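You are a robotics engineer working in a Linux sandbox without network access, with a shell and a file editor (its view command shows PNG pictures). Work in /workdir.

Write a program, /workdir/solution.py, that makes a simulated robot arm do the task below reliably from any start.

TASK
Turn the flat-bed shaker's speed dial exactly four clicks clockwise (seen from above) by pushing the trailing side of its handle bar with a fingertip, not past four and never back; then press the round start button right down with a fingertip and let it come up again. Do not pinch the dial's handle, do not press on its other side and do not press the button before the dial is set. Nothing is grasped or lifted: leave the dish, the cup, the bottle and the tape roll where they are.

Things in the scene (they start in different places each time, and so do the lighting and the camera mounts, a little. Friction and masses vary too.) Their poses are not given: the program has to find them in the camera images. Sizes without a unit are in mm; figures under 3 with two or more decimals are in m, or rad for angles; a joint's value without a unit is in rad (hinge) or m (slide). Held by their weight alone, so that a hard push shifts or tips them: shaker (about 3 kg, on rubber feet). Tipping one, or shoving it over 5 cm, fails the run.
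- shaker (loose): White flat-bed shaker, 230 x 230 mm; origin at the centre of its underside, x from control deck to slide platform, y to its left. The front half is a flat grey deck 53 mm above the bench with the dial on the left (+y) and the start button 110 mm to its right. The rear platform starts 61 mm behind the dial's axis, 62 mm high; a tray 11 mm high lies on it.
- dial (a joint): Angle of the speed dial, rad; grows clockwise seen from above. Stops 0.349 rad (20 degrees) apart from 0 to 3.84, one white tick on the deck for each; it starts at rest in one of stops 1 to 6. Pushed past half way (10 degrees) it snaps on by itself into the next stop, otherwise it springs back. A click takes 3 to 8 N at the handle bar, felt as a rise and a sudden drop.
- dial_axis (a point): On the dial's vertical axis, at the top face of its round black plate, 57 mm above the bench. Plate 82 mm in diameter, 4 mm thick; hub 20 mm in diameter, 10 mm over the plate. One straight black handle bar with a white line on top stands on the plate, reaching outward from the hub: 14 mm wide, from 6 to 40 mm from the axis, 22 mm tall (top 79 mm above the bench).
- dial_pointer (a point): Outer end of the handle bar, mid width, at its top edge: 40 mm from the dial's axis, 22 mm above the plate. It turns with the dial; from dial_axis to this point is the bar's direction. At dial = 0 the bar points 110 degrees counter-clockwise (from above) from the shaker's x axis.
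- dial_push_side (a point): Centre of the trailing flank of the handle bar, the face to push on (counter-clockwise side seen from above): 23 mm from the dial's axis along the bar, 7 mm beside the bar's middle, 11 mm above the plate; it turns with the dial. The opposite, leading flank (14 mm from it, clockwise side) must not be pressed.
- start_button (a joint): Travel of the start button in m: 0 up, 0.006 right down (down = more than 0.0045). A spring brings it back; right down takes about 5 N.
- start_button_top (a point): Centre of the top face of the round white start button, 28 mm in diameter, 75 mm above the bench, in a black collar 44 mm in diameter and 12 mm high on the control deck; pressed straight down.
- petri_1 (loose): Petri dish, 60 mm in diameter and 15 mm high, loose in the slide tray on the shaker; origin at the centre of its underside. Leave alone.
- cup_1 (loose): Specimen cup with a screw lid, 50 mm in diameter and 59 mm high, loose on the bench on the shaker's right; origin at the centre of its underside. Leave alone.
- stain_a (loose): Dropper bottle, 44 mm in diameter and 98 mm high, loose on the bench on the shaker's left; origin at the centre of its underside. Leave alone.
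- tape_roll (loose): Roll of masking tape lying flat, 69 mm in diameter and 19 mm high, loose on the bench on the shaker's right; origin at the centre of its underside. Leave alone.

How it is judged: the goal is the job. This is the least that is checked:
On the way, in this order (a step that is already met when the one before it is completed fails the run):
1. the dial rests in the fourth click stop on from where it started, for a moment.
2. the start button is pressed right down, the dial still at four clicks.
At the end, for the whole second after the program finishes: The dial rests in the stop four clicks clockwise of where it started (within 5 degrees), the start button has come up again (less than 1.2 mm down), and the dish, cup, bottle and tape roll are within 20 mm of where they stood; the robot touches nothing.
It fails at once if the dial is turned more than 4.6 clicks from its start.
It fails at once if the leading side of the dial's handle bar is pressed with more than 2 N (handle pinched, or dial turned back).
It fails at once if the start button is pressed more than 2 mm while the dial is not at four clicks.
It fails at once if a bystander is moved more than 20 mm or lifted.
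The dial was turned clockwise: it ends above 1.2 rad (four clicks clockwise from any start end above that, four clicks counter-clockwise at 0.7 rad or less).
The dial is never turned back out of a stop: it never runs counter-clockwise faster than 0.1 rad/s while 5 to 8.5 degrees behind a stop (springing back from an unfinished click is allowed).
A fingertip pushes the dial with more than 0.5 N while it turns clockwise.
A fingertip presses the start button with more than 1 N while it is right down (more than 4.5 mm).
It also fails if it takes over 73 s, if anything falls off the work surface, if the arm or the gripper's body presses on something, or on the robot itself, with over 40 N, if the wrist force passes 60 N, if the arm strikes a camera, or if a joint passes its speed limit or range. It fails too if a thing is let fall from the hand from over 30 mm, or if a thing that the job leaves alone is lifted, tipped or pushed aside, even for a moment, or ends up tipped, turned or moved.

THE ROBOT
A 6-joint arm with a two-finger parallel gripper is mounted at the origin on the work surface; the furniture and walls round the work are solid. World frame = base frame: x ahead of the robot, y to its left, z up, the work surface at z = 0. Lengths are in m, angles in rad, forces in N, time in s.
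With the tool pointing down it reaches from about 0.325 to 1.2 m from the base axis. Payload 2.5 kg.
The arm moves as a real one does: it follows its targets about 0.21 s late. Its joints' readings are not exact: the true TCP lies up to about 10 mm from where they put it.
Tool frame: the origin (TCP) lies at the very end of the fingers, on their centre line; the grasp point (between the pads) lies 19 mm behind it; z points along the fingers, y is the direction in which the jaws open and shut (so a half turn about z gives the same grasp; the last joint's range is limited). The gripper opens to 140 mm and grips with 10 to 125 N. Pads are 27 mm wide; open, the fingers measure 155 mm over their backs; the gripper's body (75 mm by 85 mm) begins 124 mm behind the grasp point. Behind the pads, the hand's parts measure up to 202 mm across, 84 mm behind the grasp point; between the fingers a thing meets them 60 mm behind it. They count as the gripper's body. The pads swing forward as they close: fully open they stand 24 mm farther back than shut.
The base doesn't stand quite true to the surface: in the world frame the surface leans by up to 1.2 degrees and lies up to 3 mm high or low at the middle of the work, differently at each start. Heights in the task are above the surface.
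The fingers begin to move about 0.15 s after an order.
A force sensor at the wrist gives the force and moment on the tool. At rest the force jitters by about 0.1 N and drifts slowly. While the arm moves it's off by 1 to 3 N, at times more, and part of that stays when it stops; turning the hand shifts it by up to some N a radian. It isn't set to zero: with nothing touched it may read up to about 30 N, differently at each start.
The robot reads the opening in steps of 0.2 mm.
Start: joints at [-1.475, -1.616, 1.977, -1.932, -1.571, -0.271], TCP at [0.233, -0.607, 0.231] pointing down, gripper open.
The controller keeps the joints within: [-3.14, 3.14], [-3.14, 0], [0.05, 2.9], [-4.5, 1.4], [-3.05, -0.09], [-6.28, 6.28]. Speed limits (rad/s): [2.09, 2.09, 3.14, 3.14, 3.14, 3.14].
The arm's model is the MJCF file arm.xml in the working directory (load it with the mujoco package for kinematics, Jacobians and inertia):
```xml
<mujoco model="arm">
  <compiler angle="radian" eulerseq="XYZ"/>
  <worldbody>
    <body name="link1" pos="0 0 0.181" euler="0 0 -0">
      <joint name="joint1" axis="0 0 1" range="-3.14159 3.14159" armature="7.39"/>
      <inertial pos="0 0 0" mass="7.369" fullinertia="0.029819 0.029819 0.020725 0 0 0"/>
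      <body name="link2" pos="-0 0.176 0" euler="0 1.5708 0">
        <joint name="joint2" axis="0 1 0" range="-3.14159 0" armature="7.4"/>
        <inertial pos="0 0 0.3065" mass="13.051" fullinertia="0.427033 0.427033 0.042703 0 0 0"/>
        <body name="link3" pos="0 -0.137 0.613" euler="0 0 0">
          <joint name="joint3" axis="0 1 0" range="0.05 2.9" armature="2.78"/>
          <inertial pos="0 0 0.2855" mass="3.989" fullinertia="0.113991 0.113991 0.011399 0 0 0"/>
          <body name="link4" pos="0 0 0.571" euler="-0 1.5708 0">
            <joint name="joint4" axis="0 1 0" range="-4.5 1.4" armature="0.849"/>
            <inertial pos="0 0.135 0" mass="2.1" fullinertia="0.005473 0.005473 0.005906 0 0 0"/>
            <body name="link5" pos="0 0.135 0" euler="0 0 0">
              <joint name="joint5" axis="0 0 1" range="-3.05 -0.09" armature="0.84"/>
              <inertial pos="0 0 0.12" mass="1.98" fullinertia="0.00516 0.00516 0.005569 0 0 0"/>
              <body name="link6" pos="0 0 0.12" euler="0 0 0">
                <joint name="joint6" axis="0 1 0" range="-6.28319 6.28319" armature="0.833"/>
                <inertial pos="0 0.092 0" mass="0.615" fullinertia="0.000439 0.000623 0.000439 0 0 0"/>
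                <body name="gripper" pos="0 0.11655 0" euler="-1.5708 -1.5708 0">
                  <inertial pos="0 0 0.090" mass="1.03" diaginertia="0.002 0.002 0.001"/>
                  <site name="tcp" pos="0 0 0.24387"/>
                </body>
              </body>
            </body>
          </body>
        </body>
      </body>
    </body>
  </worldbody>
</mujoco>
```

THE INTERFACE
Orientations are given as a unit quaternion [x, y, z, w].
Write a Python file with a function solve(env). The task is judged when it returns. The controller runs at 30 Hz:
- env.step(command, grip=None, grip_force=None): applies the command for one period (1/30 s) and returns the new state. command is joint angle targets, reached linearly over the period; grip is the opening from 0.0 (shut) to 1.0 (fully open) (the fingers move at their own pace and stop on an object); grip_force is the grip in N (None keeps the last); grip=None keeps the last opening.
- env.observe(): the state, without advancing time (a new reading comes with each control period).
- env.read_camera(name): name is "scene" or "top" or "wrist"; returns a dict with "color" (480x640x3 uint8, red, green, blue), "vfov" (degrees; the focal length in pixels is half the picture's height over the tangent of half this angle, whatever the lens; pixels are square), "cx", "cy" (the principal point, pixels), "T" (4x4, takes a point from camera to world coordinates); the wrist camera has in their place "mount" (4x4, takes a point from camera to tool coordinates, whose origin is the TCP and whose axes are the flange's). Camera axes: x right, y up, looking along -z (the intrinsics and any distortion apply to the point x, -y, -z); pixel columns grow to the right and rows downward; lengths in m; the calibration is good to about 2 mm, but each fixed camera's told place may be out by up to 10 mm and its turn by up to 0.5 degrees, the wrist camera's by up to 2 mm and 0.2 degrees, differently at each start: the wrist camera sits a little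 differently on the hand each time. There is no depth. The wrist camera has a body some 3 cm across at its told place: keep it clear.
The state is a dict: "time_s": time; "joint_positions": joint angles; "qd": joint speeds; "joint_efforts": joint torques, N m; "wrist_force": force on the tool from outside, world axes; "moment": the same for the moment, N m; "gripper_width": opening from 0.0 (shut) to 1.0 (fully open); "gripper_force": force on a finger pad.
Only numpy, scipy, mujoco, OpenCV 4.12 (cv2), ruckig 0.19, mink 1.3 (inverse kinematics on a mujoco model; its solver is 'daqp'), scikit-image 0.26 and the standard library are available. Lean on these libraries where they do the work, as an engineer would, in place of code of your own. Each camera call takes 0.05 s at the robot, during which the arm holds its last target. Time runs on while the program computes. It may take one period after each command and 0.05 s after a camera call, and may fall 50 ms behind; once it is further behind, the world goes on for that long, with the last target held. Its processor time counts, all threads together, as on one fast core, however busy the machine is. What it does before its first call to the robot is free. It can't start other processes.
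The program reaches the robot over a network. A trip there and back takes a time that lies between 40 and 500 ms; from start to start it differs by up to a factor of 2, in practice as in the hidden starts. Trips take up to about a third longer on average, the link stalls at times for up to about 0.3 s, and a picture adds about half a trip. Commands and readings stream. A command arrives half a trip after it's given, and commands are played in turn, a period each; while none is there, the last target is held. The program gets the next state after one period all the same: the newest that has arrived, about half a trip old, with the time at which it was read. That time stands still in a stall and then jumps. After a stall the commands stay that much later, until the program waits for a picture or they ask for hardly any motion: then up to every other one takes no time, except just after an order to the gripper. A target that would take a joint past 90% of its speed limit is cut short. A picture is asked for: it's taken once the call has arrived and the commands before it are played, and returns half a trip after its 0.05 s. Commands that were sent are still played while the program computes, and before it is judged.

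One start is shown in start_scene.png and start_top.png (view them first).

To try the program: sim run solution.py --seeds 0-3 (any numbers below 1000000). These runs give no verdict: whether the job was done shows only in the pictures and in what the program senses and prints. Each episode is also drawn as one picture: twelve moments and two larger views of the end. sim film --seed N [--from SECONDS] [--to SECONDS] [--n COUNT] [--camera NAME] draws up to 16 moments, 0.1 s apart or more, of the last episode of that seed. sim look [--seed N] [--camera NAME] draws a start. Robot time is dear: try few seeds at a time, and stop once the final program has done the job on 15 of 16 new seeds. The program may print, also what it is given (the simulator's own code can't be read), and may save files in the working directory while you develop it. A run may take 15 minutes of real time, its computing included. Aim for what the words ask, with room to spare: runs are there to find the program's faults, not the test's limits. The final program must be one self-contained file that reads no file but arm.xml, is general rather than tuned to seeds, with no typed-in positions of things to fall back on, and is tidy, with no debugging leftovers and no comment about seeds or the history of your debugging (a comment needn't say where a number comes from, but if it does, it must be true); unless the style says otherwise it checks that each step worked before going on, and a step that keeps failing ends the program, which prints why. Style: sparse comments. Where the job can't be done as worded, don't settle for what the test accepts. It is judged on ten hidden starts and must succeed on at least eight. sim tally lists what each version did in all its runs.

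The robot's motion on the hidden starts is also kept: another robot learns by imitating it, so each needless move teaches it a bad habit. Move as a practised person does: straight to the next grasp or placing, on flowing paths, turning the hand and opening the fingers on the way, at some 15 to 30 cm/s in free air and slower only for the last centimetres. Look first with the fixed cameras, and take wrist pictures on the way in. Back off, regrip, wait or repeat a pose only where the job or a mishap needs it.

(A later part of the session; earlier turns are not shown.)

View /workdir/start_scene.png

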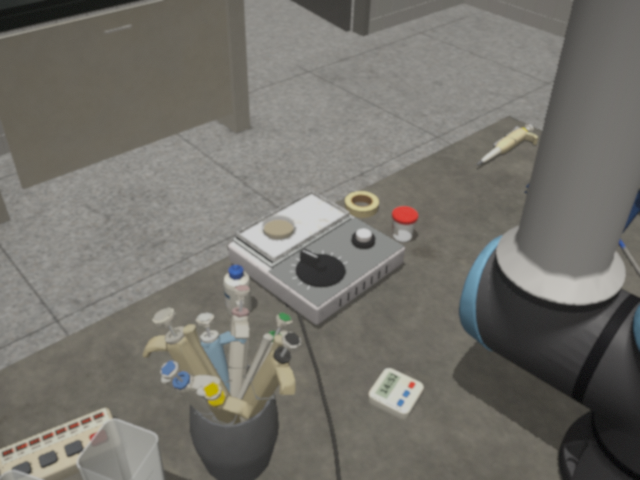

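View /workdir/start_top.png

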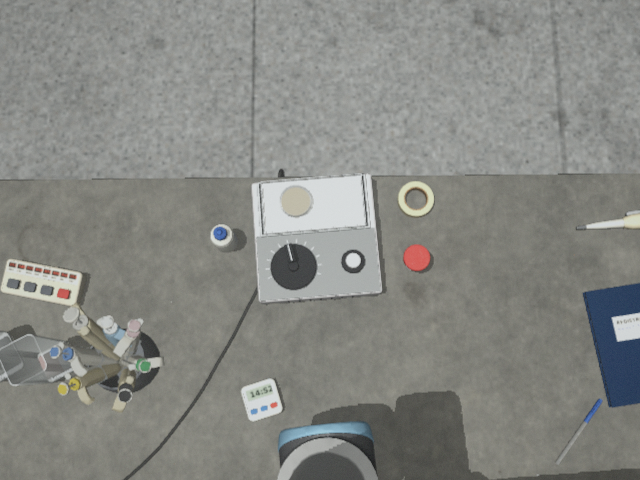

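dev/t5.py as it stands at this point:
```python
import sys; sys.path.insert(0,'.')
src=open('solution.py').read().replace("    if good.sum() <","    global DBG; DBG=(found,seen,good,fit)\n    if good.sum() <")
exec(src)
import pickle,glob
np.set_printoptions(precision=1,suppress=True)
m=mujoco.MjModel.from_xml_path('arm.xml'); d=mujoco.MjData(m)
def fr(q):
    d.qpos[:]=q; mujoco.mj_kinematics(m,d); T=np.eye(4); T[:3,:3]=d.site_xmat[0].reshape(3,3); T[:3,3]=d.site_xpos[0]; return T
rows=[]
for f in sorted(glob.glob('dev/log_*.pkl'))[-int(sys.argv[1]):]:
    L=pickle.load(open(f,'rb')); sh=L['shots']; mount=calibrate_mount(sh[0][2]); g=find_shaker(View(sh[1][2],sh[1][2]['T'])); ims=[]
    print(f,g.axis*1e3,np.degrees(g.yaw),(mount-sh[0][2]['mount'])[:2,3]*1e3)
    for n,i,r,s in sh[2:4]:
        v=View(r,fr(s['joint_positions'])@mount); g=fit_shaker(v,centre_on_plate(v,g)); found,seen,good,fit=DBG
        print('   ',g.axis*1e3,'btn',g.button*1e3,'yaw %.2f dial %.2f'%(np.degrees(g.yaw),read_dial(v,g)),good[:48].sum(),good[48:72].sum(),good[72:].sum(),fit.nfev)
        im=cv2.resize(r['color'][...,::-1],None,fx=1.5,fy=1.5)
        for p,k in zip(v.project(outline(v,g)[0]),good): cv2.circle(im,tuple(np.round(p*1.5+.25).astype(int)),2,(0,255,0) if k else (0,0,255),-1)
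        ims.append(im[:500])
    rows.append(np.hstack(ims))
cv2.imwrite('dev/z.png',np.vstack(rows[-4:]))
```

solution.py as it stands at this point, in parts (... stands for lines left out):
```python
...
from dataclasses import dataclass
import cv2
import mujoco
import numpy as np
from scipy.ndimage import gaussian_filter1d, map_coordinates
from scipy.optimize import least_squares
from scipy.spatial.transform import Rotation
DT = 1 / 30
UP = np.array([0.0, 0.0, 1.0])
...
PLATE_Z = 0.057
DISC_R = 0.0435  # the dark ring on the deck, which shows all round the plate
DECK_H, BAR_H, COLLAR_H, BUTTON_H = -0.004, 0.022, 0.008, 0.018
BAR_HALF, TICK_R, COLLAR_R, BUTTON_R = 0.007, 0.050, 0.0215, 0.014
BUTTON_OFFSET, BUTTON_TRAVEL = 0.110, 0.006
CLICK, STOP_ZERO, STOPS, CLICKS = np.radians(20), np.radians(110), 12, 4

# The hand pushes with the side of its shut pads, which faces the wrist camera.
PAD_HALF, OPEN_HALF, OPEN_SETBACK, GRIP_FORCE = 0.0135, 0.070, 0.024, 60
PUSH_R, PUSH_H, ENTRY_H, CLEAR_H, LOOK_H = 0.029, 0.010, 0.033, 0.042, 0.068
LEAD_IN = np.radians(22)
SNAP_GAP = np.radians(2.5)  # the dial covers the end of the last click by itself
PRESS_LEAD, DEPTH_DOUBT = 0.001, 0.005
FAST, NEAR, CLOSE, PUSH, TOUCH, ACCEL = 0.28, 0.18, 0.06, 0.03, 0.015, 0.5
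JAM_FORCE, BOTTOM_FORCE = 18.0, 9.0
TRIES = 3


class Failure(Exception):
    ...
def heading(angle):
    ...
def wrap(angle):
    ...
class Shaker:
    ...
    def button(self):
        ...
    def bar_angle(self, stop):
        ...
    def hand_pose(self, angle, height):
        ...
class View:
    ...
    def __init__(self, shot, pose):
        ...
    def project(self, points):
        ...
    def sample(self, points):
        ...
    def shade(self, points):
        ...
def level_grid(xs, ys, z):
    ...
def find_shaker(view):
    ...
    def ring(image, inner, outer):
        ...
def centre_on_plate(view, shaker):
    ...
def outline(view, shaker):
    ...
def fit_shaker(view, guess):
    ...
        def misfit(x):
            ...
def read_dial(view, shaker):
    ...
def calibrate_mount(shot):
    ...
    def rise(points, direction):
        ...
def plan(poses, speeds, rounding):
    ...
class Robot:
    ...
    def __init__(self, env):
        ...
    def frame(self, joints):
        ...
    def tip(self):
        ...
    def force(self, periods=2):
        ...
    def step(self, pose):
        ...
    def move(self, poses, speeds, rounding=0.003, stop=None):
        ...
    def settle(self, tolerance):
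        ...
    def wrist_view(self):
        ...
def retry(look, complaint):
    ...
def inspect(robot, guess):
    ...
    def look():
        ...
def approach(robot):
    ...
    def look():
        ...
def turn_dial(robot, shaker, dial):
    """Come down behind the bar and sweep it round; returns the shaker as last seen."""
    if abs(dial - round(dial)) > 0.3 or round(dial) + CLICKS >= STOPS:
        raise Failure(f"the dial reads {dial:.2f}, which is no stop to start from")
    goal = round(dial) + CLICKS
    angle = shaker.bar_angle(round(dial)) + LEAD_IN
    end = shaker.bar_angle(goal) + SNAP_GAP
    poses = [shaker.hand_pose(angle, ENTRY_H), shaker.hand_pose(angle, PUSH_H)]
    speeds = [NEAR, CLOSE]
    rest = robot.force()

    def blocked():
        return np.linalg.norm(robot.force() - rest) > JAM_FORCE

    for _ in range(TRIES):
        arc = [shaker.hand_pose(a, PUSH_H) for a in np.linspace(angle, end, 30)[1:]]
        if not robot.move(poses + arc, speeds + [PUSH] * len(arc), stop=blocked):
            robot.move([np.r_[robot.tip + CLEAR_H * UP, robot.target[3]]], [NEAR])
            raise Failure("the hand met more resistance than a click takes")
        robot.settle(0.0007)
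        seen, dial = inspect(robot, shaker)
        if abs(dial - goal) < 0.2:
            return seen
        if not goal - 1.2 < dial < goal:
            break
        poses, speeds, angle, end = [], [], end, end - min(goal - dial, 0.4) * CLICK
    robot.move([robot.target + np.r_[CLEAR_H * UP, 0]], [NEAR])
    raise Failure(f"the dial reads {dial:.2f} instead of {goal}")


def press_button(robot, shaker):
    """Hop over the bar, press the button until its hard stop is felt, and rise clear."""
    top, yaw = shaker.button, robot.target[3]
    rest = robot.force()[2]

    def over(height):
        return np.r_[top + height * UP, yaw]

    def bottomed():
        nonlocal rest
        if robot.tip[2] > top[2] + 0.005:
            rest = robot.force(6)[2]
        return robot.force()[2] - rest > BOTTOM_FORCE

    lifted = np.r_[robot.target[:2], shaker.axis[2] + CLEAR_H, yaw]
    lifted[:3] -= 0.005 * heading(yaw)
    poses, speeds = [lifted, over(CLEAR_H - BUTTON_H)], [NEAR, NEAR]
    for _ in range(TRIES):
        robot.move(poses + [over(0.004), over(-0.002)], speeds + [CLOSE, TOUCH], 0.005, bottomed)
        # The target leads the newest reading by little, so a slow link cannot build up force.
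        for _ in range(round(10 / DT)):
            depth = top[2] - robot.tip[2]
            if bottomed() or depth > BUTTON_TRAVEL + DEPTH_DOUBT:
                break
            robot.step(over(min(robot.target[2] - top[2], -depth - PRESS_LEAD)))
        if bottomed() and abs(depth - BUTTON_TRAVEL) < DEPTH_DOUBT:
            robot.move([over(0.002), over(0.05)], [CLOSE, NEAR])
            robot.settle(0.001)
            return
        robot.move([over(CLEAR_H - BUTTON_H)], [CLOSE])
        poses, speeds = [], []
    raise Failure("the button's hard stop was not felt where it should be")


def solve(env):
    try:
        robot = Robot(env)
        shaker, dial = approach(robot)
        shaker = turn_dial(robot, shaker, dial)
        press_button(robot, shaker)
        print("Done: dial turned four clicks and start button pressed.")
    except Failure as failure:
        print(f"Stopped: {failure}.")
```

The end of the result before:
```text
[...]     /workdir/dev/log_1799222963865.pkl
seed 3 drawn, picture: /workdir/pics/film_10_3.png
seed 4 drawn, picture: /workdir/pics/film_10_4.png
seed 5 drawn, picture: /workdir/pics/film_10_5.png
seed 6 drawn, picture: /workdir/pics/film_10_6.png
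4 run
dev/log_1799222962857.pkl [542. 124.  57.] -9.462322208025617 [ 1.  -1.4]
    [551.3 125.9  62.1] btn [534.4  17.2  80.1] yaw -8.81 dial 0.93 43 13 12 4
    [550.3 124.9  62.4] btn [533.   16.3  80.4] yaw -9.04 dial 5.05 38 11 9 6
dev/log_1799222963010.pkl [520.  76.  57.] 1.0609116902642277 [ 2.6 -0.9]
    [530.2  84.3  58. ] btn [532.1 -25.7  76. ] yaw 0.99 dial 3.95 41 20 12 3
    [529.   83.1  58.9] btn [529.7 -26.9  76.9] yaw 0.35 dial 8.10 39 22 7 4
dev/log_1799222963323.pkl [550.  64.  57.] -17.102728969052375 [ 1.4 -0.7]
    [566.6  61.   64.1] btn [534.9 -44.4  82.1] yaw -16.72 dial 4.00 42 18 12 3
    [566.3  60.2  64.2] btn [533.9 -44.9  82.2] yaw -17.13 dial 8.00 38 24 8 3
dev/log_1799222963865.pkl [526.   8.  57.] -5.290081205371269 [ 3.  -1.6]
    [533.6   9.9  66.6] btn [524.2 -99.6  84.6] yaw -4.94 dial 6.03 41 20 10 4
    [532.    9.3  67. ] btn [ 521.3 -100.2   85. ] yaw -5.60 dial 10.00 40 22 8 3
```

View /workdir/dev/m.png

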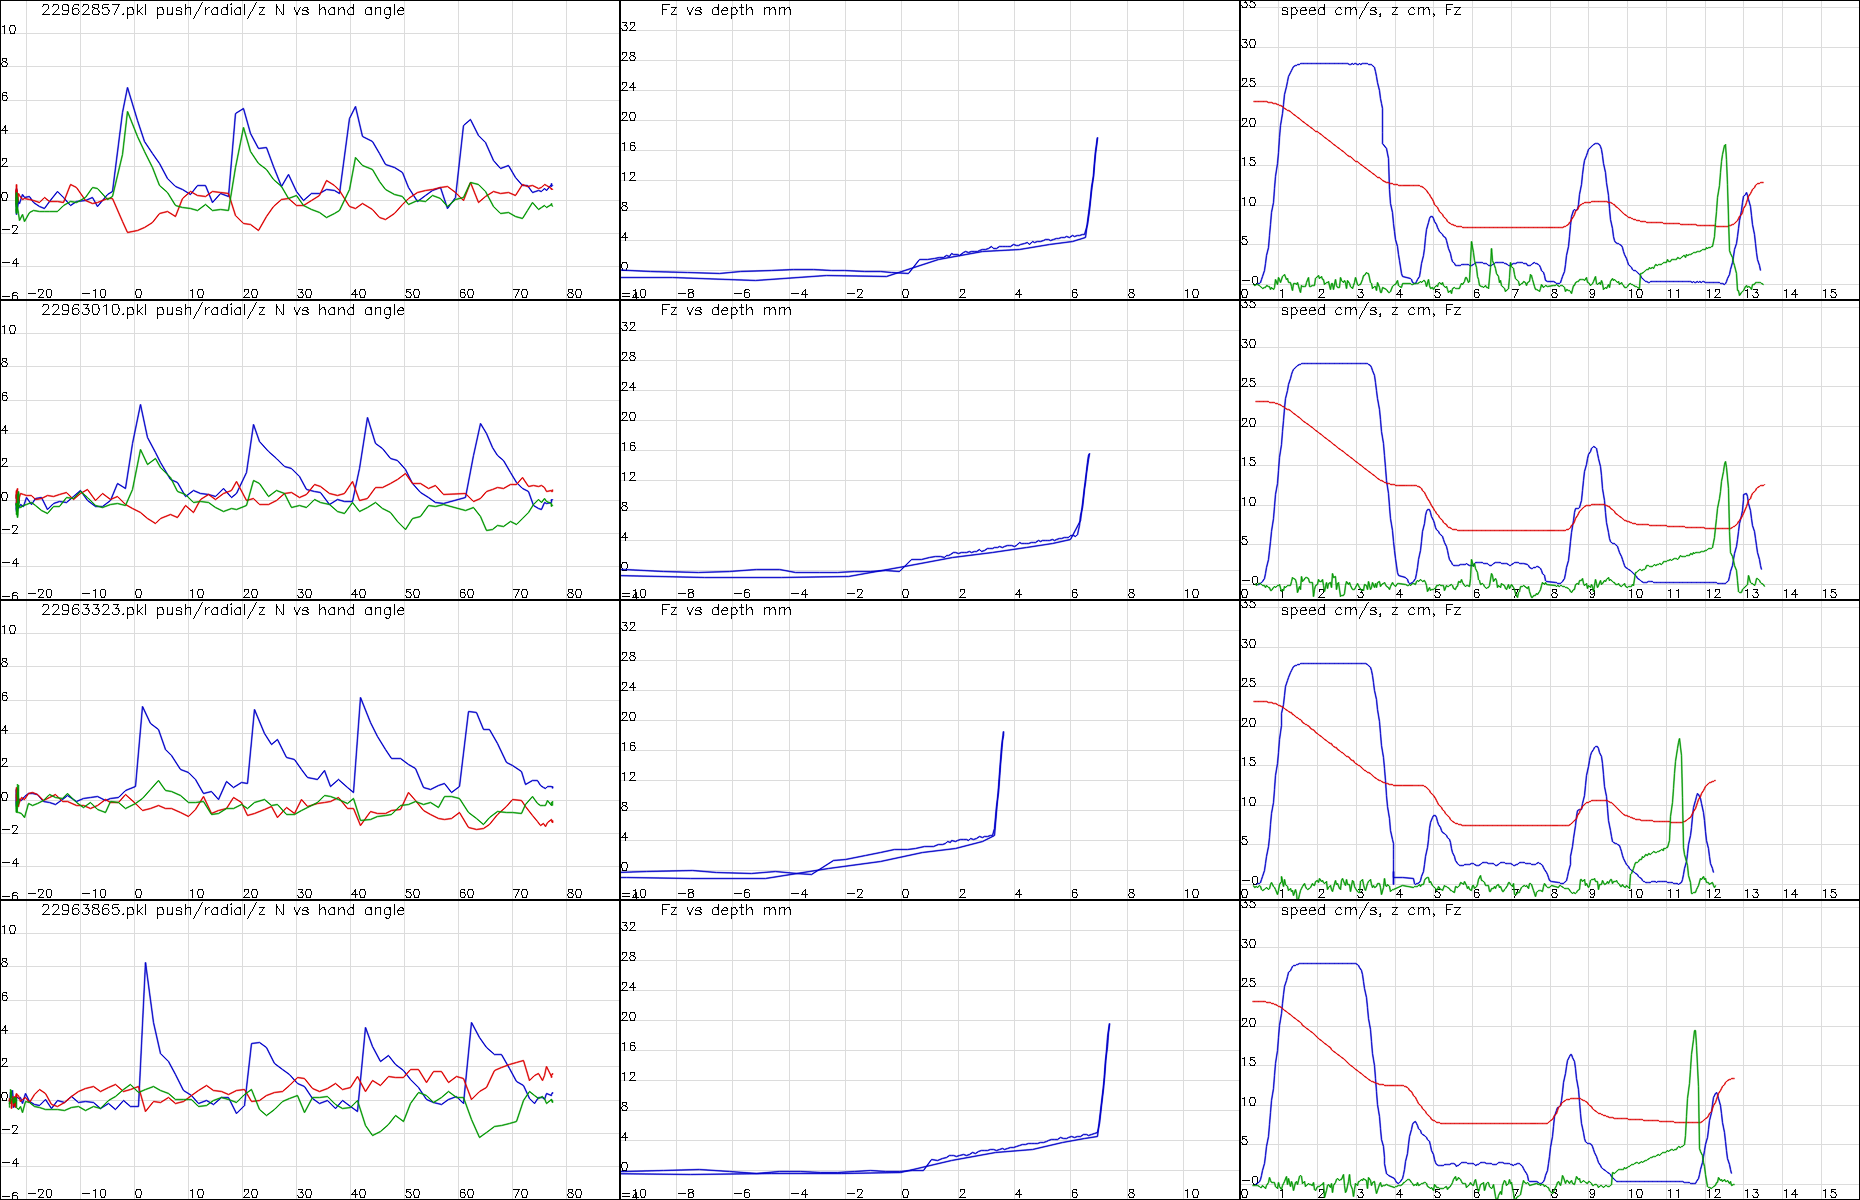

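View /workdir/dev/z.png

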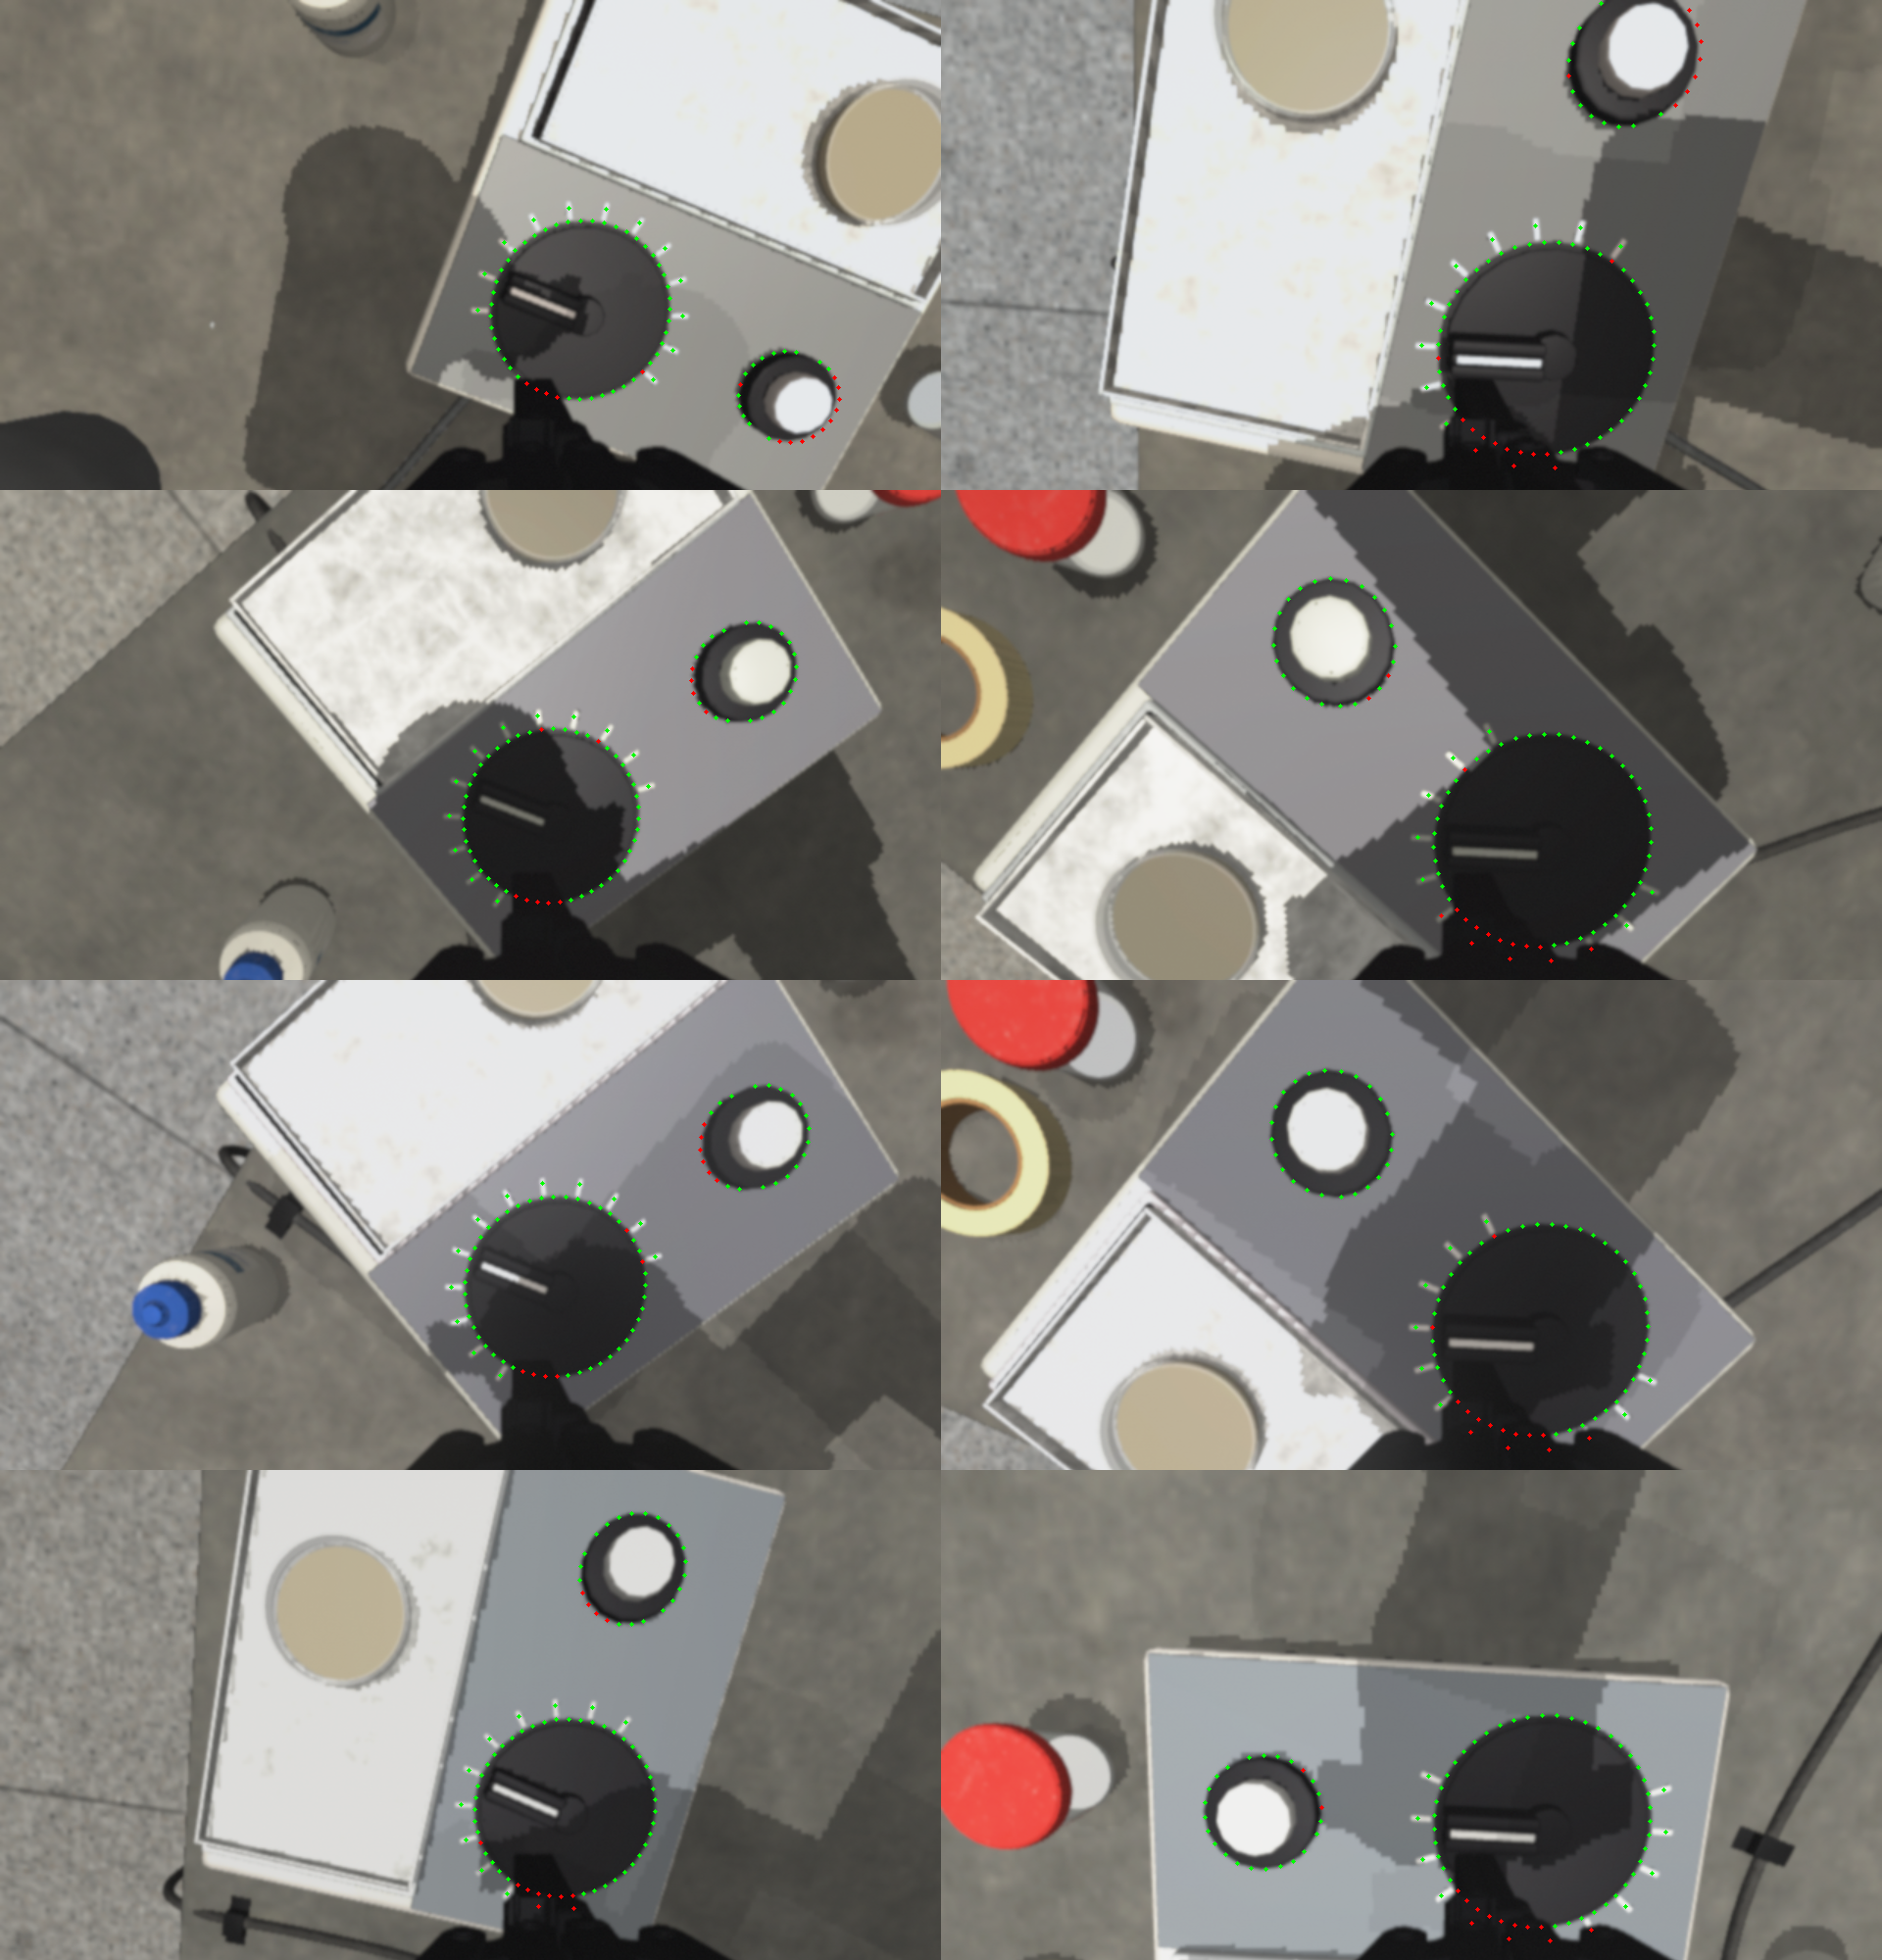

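```bash
cd /workdir; python - <<'E'
s=open('solution.py').read()
s=s.replace("PRESS_LEAD, DEPTH_DOUBT = 0.001,","PRESS_LEAD, DEPTH_DOUBT = 0.0013,")
s=s.replace("        if abs(dial - goal) < 0.2:\n","        if -0.2 < dial - goal < 0.35:\n")
s=s.replace('''"""Come down behind the bar and sweep it round; returns the shaker as last seen."""''','''"""Come down behind the bar and sweep it round; returns what the last picture showed."""''')
s=s.replace("            return seen\n","            return seen, dial\n")
s=s.replace('''        shaker, dial = approach(robot)
        shaker = turn_dial(robot, shaker, dial)
        press_button(robot, shaker)
        print("Done: dial turned four clicks and start button pressed.")
''','''        shaker, before = approach(robot)
        shaker, after = turn_dial(robot, shaker, before)
        depth = press_button(robot, shaker)
        print(f"Done: dial turned from {before:.1f} to {after:.1f}, button pressed {1000 * depth:.0f} mm.")
''')
s=s.replace("            robot.settle(0.001)\n            return\n","            robot.settle(0.001)\n            return depth\n")
s=s.replace("until its hard stop is felt, and rise clear.","until its hard stop is felt, and rise; returns the depth.")
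open('solution.py','w').write(s)
E
sed -n '/^def plan/,$p' solution.py; sed -n 1,35p solution.py; cat solution.py dev/wrap.py > dev/run.py; sim run dev/run.py --seeds 100-105; python dev/plot.py 6; python dev/t5.py 6
```

View /workdir/dev/m.png

```text
def plan(poses, speeds, rounding):
    """Poses a period apart along a polyline with rounded corners, with one speed per leg."""
    poses = np.array(poses)
    legs = np.linalg.norm(np.diff(poses, axis=0) * [1, 1, 1, 0.02], axis=1)
    marks = np.r_[0, np.cumsum(legs + 1e-9)]
    along, ds = np.linspace(0, marks[-1], int(marks[-1] / 0.0002) + 3, retstep=True)
    path = np.column_stack([np.interp(along, marks, column) for column in poses.T])
    sigma = min(rounding / ds, len(path) / 8)
    pad = int(4 * sigma) + 1
    padded = np.pad(path, ((pad, pad), (0, 0)), "reflect", reflect_type="odd")
    path = gaussian_filter1d(padded, sigma, axis=0)[pad:-pad]

    limit = np.array(speeds)[np.searchsorted(marks[1:-1], along)] ** 2
    limit[[0, -1]] = 0
    gain = 2 * ACCEL * along
    limit = np.minimum.accumulate(limit - gain) + gain
    limit = np.minimum.accumulate((limit + gain)[::-1])[::-1] - gain
    speed = np.sqrt(limit.clip(0))
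    times = np.r_[0, np.cumsum(2 * ds / (speed[1:] + speed[:-1]))]
    progress = np.interp(np.arange(-3, times[-1] / DT + 4) * DT, times, along)
    progress = np.convolve(progress, np.array([1, 2, 2, 2, 1]) / 8, "valid")
    return np.column_stack([np.interp(progress, along, column) for column in path.T])


class Robot:
    """Moves the shut hand, pointing down, through poses (x, y, z, yaw)."""

    def __init__(self, env):
        self.env = env
        self.model = mujoco.MjModel.from_xml_path("arm.xml")
        self.data = mujoco.MjData(self.model)
        self.state = env.observe()
        self.joints = np.array(self.state["joint_positions"])
        frame = self.frame(self.joints)
        self.target = np.r_[frame[:3, 3], np.arctan2(frame[1, 0], frame[0, 0])]
        self.forces = [self.state["wrist_force"]]
        self.mount = retry(lambda: calibrate_mount(env.read_camera("wrist")), "the fingertips are not in view")

    def frame(self, joints):
        self.data.qpos[:] = joints
        mujoco.mj_kinematics(self.model, self.data)
        frame = np.eye(4)
        frame[:3, :3] = self.data.site("tcp").xmat.reshape(3, 3)
        frame[:3, 3] = self.data.site("tcp").xpos
        return frame

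    @property
    def tip(self):
        return self.frame(self.state["joint_positions"])[:3, 3]

    def force(self, periods=2):
        return np.mean(self.forces[-periods:], axis=0)

    def step(self, pose):
        ahead = heading(pose[3])
        wanted = np.column_stack([ahead, np.cross(ahead, UP), -UP])
        jacobian = np.zeros((6, 6))
        for _ in range(3):
            frame = self.frame(self.joints)
            turn = Rotation.from_matrix(wanted @ frame[:3, :3].T).as_rotvec()
            mujoco.mj_comPos(self.model, self.data)
            mujoco.mj_jacSite(self.model, self.data, jacobian[:3], jacobian[3:], 0)
            self.joints = self.joints + np.linalg.solve(jacobian, np.r_[pose[:3] - frame[:3, 3], turn])
        self.target = np.array(pose)
        self.state = self.env.step(self.joints, grip=0.0, grip_force=GRIP_FORCE)
        self.forces.append(self.state["wrist_force"])

    def move(self, poses, speeds, rounding=0.003, stop=None):
        """Follow the poses; False if the stop condition cut the move short."""
        for pose in plan([self.target, *poses], speeds, rounding):
            self.step(pose)
            if stop and stop():
                return False
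        return True

    def settle(self, tolerance):
        for _ in range(30):
            if np.linalg.norm(self.tip - self.target[:3]) < tolerance:
                return
            self.step(self.target)

    def wrist_view(self):
        shot = self.env.read_camera("wrist")
        self.state = self.env.observe()
        return View(shot, self.frame(self.state["joint_positions"]) @ self.mount)


def retry(look, complaint):
    for _ in range(TRIES):
        result = look()
        if result is not None:
            return result
    raise Failure(complaint)


def inspect(robot, guess):
    """The shaker's pose and the dial's position, from a wrist picture."""

    def look():
        view = robot.wrist_view()
        shaker = fit_shaker(view, centre_on_plate(view, guess))
        return shaker and (shaker, read_dial(view, shaker))

    return retry(look, "the wrist camera cannot make out the dial")


def approach(robot):
    """Find the shaker from above and bring the hand over the trailing side of the bar."""

    def look():
        shot = robot.env.read_camera("top")
        view = View(shot, shot["T"])
        shaker = find_shaker(view)
        return shaker and (shaker, read_dial(view, shaker))

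    shaker, dial = retry(look, "the top camera cannot find the shaker")
    over = shaker.hand_pose(shaker.bar_angle(dial) + LEAD_IN, LOOK_H)
    robot.move([over], [FAST])
    robot.settle(0.002)
    return inspect(robot, shaker)


def turn_dial(robot, shaker, dial):
    """Come down behind the bar and sweep it round; returns what the last picture showed."""
    if abs(dial - round(dial)) > 0.3 or round(dial) + CLICKS >= STOPS:
        raise Failure(f"the dial reads {dial:.2f}, which is no stop to start from")
    goal = round(dial) + CLICKS
    angle = shaker.bar_angle(round(dial)) + LEAD_IN
    end = shaker.bar_angle(goal) + SNAP_GAP
    poses = [shaker.hand_pose(angle, ENTRY_H), shaker.hand_pose(angle, PUSH_H)]
    speeds = [NEAR, CLOSE]
    rest = robot.force()

    def blocked():
        return np.linalg.norm(robot.force() - rest) > JAM_FORCE

    for _ in range(TRIES):
        arc = [shaker.hand_pose(a, PUSH_H) for a in np.linspace(angle, end, 30)[1:]]
        if not robot.move(poses + arc, speeds + [PUSH] * len(arc), stop=blocked):
            robot.move([np.r_[robot.tip + CLEAR_H * UP, robot.target[3]]], [NEAR])
            raise Failure("the hand met more resistance than a click takes")
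        robot.settle(0.0007)
        seen, dial = inspect(robot, shaker)
        if -0.2 < dial - goal < 0.35:
            return seen, dial
        if not goal - 1.2 < dial < goal:
            break
        poses, speeds, angle, end = [], [], end, end - min(goal - dial, 0.4) * CLICK
    robot.move([robot.target + np.r_[CLEAR_H * UP, 0]], [NEAR])
    raise Failure(f"the dial reads {dial:.2f} instead of {goal}")


def press_button(robot, shaker):
    """Hop over the bar, press the button until its hard stop is felt, and rise; returns the depth."""
    top, yaw = shaker.button, robot.target[3]
    rest = robot.force()[2]

    def over(height):
        return np.r_[top + height * UP, yaw]

    def bottomed():
        nonlocal rest
        if robot.tip[2] > top[2] + 0.005:
            rest = robot.force(6)[2]
        return robot.force()[2] - rest > BOTTOM_FORCE

    lifted = np.r_[robot.target[:2], shaker.axis[2] + CLEAR_H, yaw]
    lifted[:3] -= 0.005 * heading(yaw)
    poses, speeds = [lifted, over(CLEAR_H - BUTTON_H)], [NEAR, NEAR]
    for _ in range(TRIES):
        robot.move(poses + [over(0.004), over(-0.002)], speeds + [CLOSE, TOUCH], 0.005, bottomed)
        # The target leads the newest reading by little, so a slow link cannot build up force.
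        for _ in range(round(10 / DT)):
            depth = top[2] - robot.tip[2]
            if bottomed() or depth > BUTTON_TRAVEL + DEPTH_DOUBT:
                break
            robot.step(over(min(robot.target[2] - top[2], -depth - PRESS_LEAD)))
        if bottomed() and abs(depth - BUTTON_TRAVEL) < DEPTH_DOUBT:
            robot.move([over(0.002), over(0.05)], [CLOSE, NEAR])
            robot.settle(0.001)
            return depth
        robot.move([over(CLEAR_H - BUTTON_H)], [CLOSE])
        poses, speeds = [], []
    raise Failure("the button's hard stop was not felt where it should be")


def solve(env):
    try:
        robot = Robot(env)
        shaker, before = approach(robot)
        shaker, after = turn_dial(robot, shaker, before)
        depth = press_button(robot, shaker)
        print(f"Done: dial turned from {before:.1f} to {after:.1f}, button pressed {1000 * depth:.0f} mm.")
    except Failure as failure:
        print(f"Stopped: {failure}.")
"""Turn the shaker's dial four clicks with the shut fingers, then press its start button."""
from dataclasses import dataclass

import cv2
import mujoco
import numpy as np
from scipy.ndimage import gaussian_filter1d, map_coordinates
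from scipy.optimize import least_squares
from scipy.spatial.transform import Rotation

DT = 1 / 30
UP = np.array([0.0, 0.0, 1.0])

# The shaker. Heights other than PLATE_Z are measured from the top of the dial's plate.
PLATE_Z = 0.057
DISC_R = 0.0435  # the dark ring on the deck, which shows all round the plate
DECK_H, BAR_H, COLLAR_H, BUTTON_H = -0.004, 0.022, 0.008, 0.018
BAR_HALF, TICK_R, COLLAR_R, BUTTON_R = 0.007, 0.050, 0.0215, 0.014
BUTTON_OFFSET, BUTTON_TRAVEL = 0.110, 0.006
CLICK, STOP_ZERO, STOPS, CLICKS = np.radians(20), np.radians(110), 12, 4

# The hand pushes with the side of its shut pads, which faces the wrist camera.
PAD_HALF, OPEN_HALF, OPEN_SETBACK, GRIP_FORCE = 0.0135, 0.070, 0.024, 60
PUSH_R, PUSH_H, ENTRY_H, CLEAR_H, LOOK_H = 0.029, 0.010, 0.033, 0.042, 0.068
LEAD_IN = np.radians(22)
SNAP_GAP = np.radians(2.5)  # the dial covers the end of the last click by itself
PRESS_LEAD, DEPTH_DOUBT = 0.0013, 0.005
FAST, NEAR, CLOSE, PUSH, TOUCH, ACCEL = 0.28, 0.18, 0.06, 0.03, 0.015, 0.5
JAM_FORCE, BOTTOM_FORCE = 18.0, 9.0
TRIES = 3


class Failure(Exception):
    pass

seed 100: ran (13.52 s, 0.07 s of it while the program computed)
  peaks (forces smoothed over 0.04 s; joint_speed as a share of its limit): {'wrist_N': 25.18, 'joint_speed': 0.29}
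  printed:
    t=3.96 [542.5   8.9  62.7] yaw 0.3 dial 4.98
    t=7.69 [541.6   8.1  62.7] yaw -0.2 dial 9.00
    Done: dial turned from 5.0 to 9.0, button pressed 6 mm.
    /workdir/dev/log_1799223010101.pkl
seed 101: ran (13.99 s, 0.08 s of it while the program computed)
  peaks (forces smoothed over 0.04 s; joint_speed as a share of its limit): {'wrist_N': 20.58, 'joint_speed': 0.3}
  printed:
    t=4.28 [547.6   6.5  60.7] yaw 3.6 dial 1.90
    t=8.07 [546.6   5.8  59.1] yaw 3.3 dial 5.95
    Done: dial turned from 1.9 to 6.0, button pressed 4 mm.
    /workdir/dev/log_1799223007782.pkl
seed 102: ran (13.75 s, 0.07 s of it while the program computed)
  peaks (forces smoothed over 0.04 s; joint_speed as a share of its limit): {'wrist_N': 24.97, 'joint_speed': 0.3}
  printed:
    t=4.26 [514.   72.5  57.5] yaw -7.8 dial 5.05
    t=7.99 [514.3  71.2  59.5] yaw -8.6 dial 9.08
    Done: dial turned from 5.1 to 9.1, button pressed 5 mm.
    /workdir/dev/log_1799223008031.pkl
seed 103: ran (13.38 s, 0.07 s of it while the program computed)
  peaks (forces smoothed over 0.04 s; joint_speed as a share of its limit): {'wrist_N': 22.24, 'joint_speed': 0.29}
  printed:
    t=3.86 [506.1 -37.9  58.3] yaw 14.3 dial 6.00
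    t=7.62 [504.9 -39.2  58.9] yaw 13.9 dial 10.08
    Done: dial turned from 6.0 to 10.1, button pressed 6 mm.
    /workdir/dev/log_1799223007887.pkl
seed 104: ran (14.67 s, 0.06 s of it while the program computed)
  peaks (forces smoothed over 0.04 s; joint_speed as a share of its limit): {'wrist_N': 27.06, 'joint_speed': 0.34}
  printed:
    t=4.51 [513.9 169.2  63.9] yaw -12.4 dial 3.03
    t=8.26 [513.1 168.1  64.5] yaw -12.8 dial 7.05
    Done: dial turned from 3.0 to 7.1, button pressed 7 mm.
    /workdir/dev/log_1799223020098.pkl
seed 105: ran (14.37 s, 0.05 s of it while the program computed)
  peaks (forces smoothed over 0.04 s; joint_speed as a share of its limit): {'wrist_N': 25.42, 'joint_speed': 0.33}
  printed:
    t=4.47 [534.9 163.7  65.3] yaw 0.4 dial 2.98
    t=8.18 [533.7 162.3  65.6] yaw 0.1 dial 7.03
    Done: dial turned from 3.0 to 7.0, button pressed 6 mm.
    /workdir/dev/log_1799223020791.pkl
seed 100 drawn, picture: /workdir/pics/film_16_100.png
seed 101 drawn, picture: /workdir/pics/film_16_101.png
seed 102 drawn, picture: /workdir/pics/film_16_102.png
seed 103 drawn, picture: /workdir/pics/film_16_103.png
seed 104 drawn, picture: /workdir/pics/film_16_104.png
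seed 105 drawn, picture: /workdir/pics/film_16_105.png
6 run
dev/log_1799223007782.pkl [538.   6.  57.] 4.23639479905884 [ 3.4 -1.1]
    [547.6   6.5  60.7] btn [ 554.5 -103.3   78.7] yaw 3.63 dial 1.90 42 18 12 3
    [546.6   5.8  59.1] btn [ 552.9 -104.    77.1] yaw 3.27 dial 5.95 40 14 7 5
dev/log_1799223007887.pkl [498. -18.  57.] 14.796762245057346 [ 3.2 -1.8]
    [506.1 -37.9  58.3] btn [ 533.3 -144.5   76.3] yaw 14.29 dial 6.00 46 15 12 3
    [504.9 -39.2  58.9] btn [ 531.3 -146.    76.9] yaw 13.88 dial 10.08 39 23 8 3
dev/log_1799223008031.pkl [516.  78.  57.] -8.426969021480673 [ 0.8 -0.4]
    [514.   72.5  57.5] btn [499.  -36.5  75.5] yaw -7.85 dial 5.05 43 17 10 5
    [514.3  71.2  59.5] btn [497.8 -37.6  77.5] yaw -8.60 dial 9.08 31 18 8 8
dev/log_1799223010101.pkl [530.  -4.  57.] 0.0 [ 3.4 -0.8]
    [542.5   8.9  62.7] btn [ 543.1 -101.1   80.7] yaw 0.29 dial 4.98 44 22 11 3
    [541.6   8.1  62.7] btn [ 541.2 -101.9   80.7] yaw -0.23 dial 9.00 39 22 8 4
dev/log_1799223020098.pkl [494. 170.  57.] -12.757532160876679 [ 3.2 -0.5]
    [513.9 169.2  63.9] btn [490.2  61.8  81.9] yaw -12.43 dial 3.03 41 17 12 3
    [513.1 168.1  64.5] btn [488.8  60.8  82.5] yaw -12.78 dial 7.05 37 15 8 6
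dev/log_1799223020791.pkl [536. 176.  57.] 0.0 [ 2.  -2.6]
    [534.9 163.7  65.3] btn [535.8  53.7  83.3] yaw 0.43 dial 2.98 42 17 11 4
    [533.7 162.3  65.6] btn [534.   52.3  83.6] yaw 0.14 dial 7.03 38 21 8 4
```

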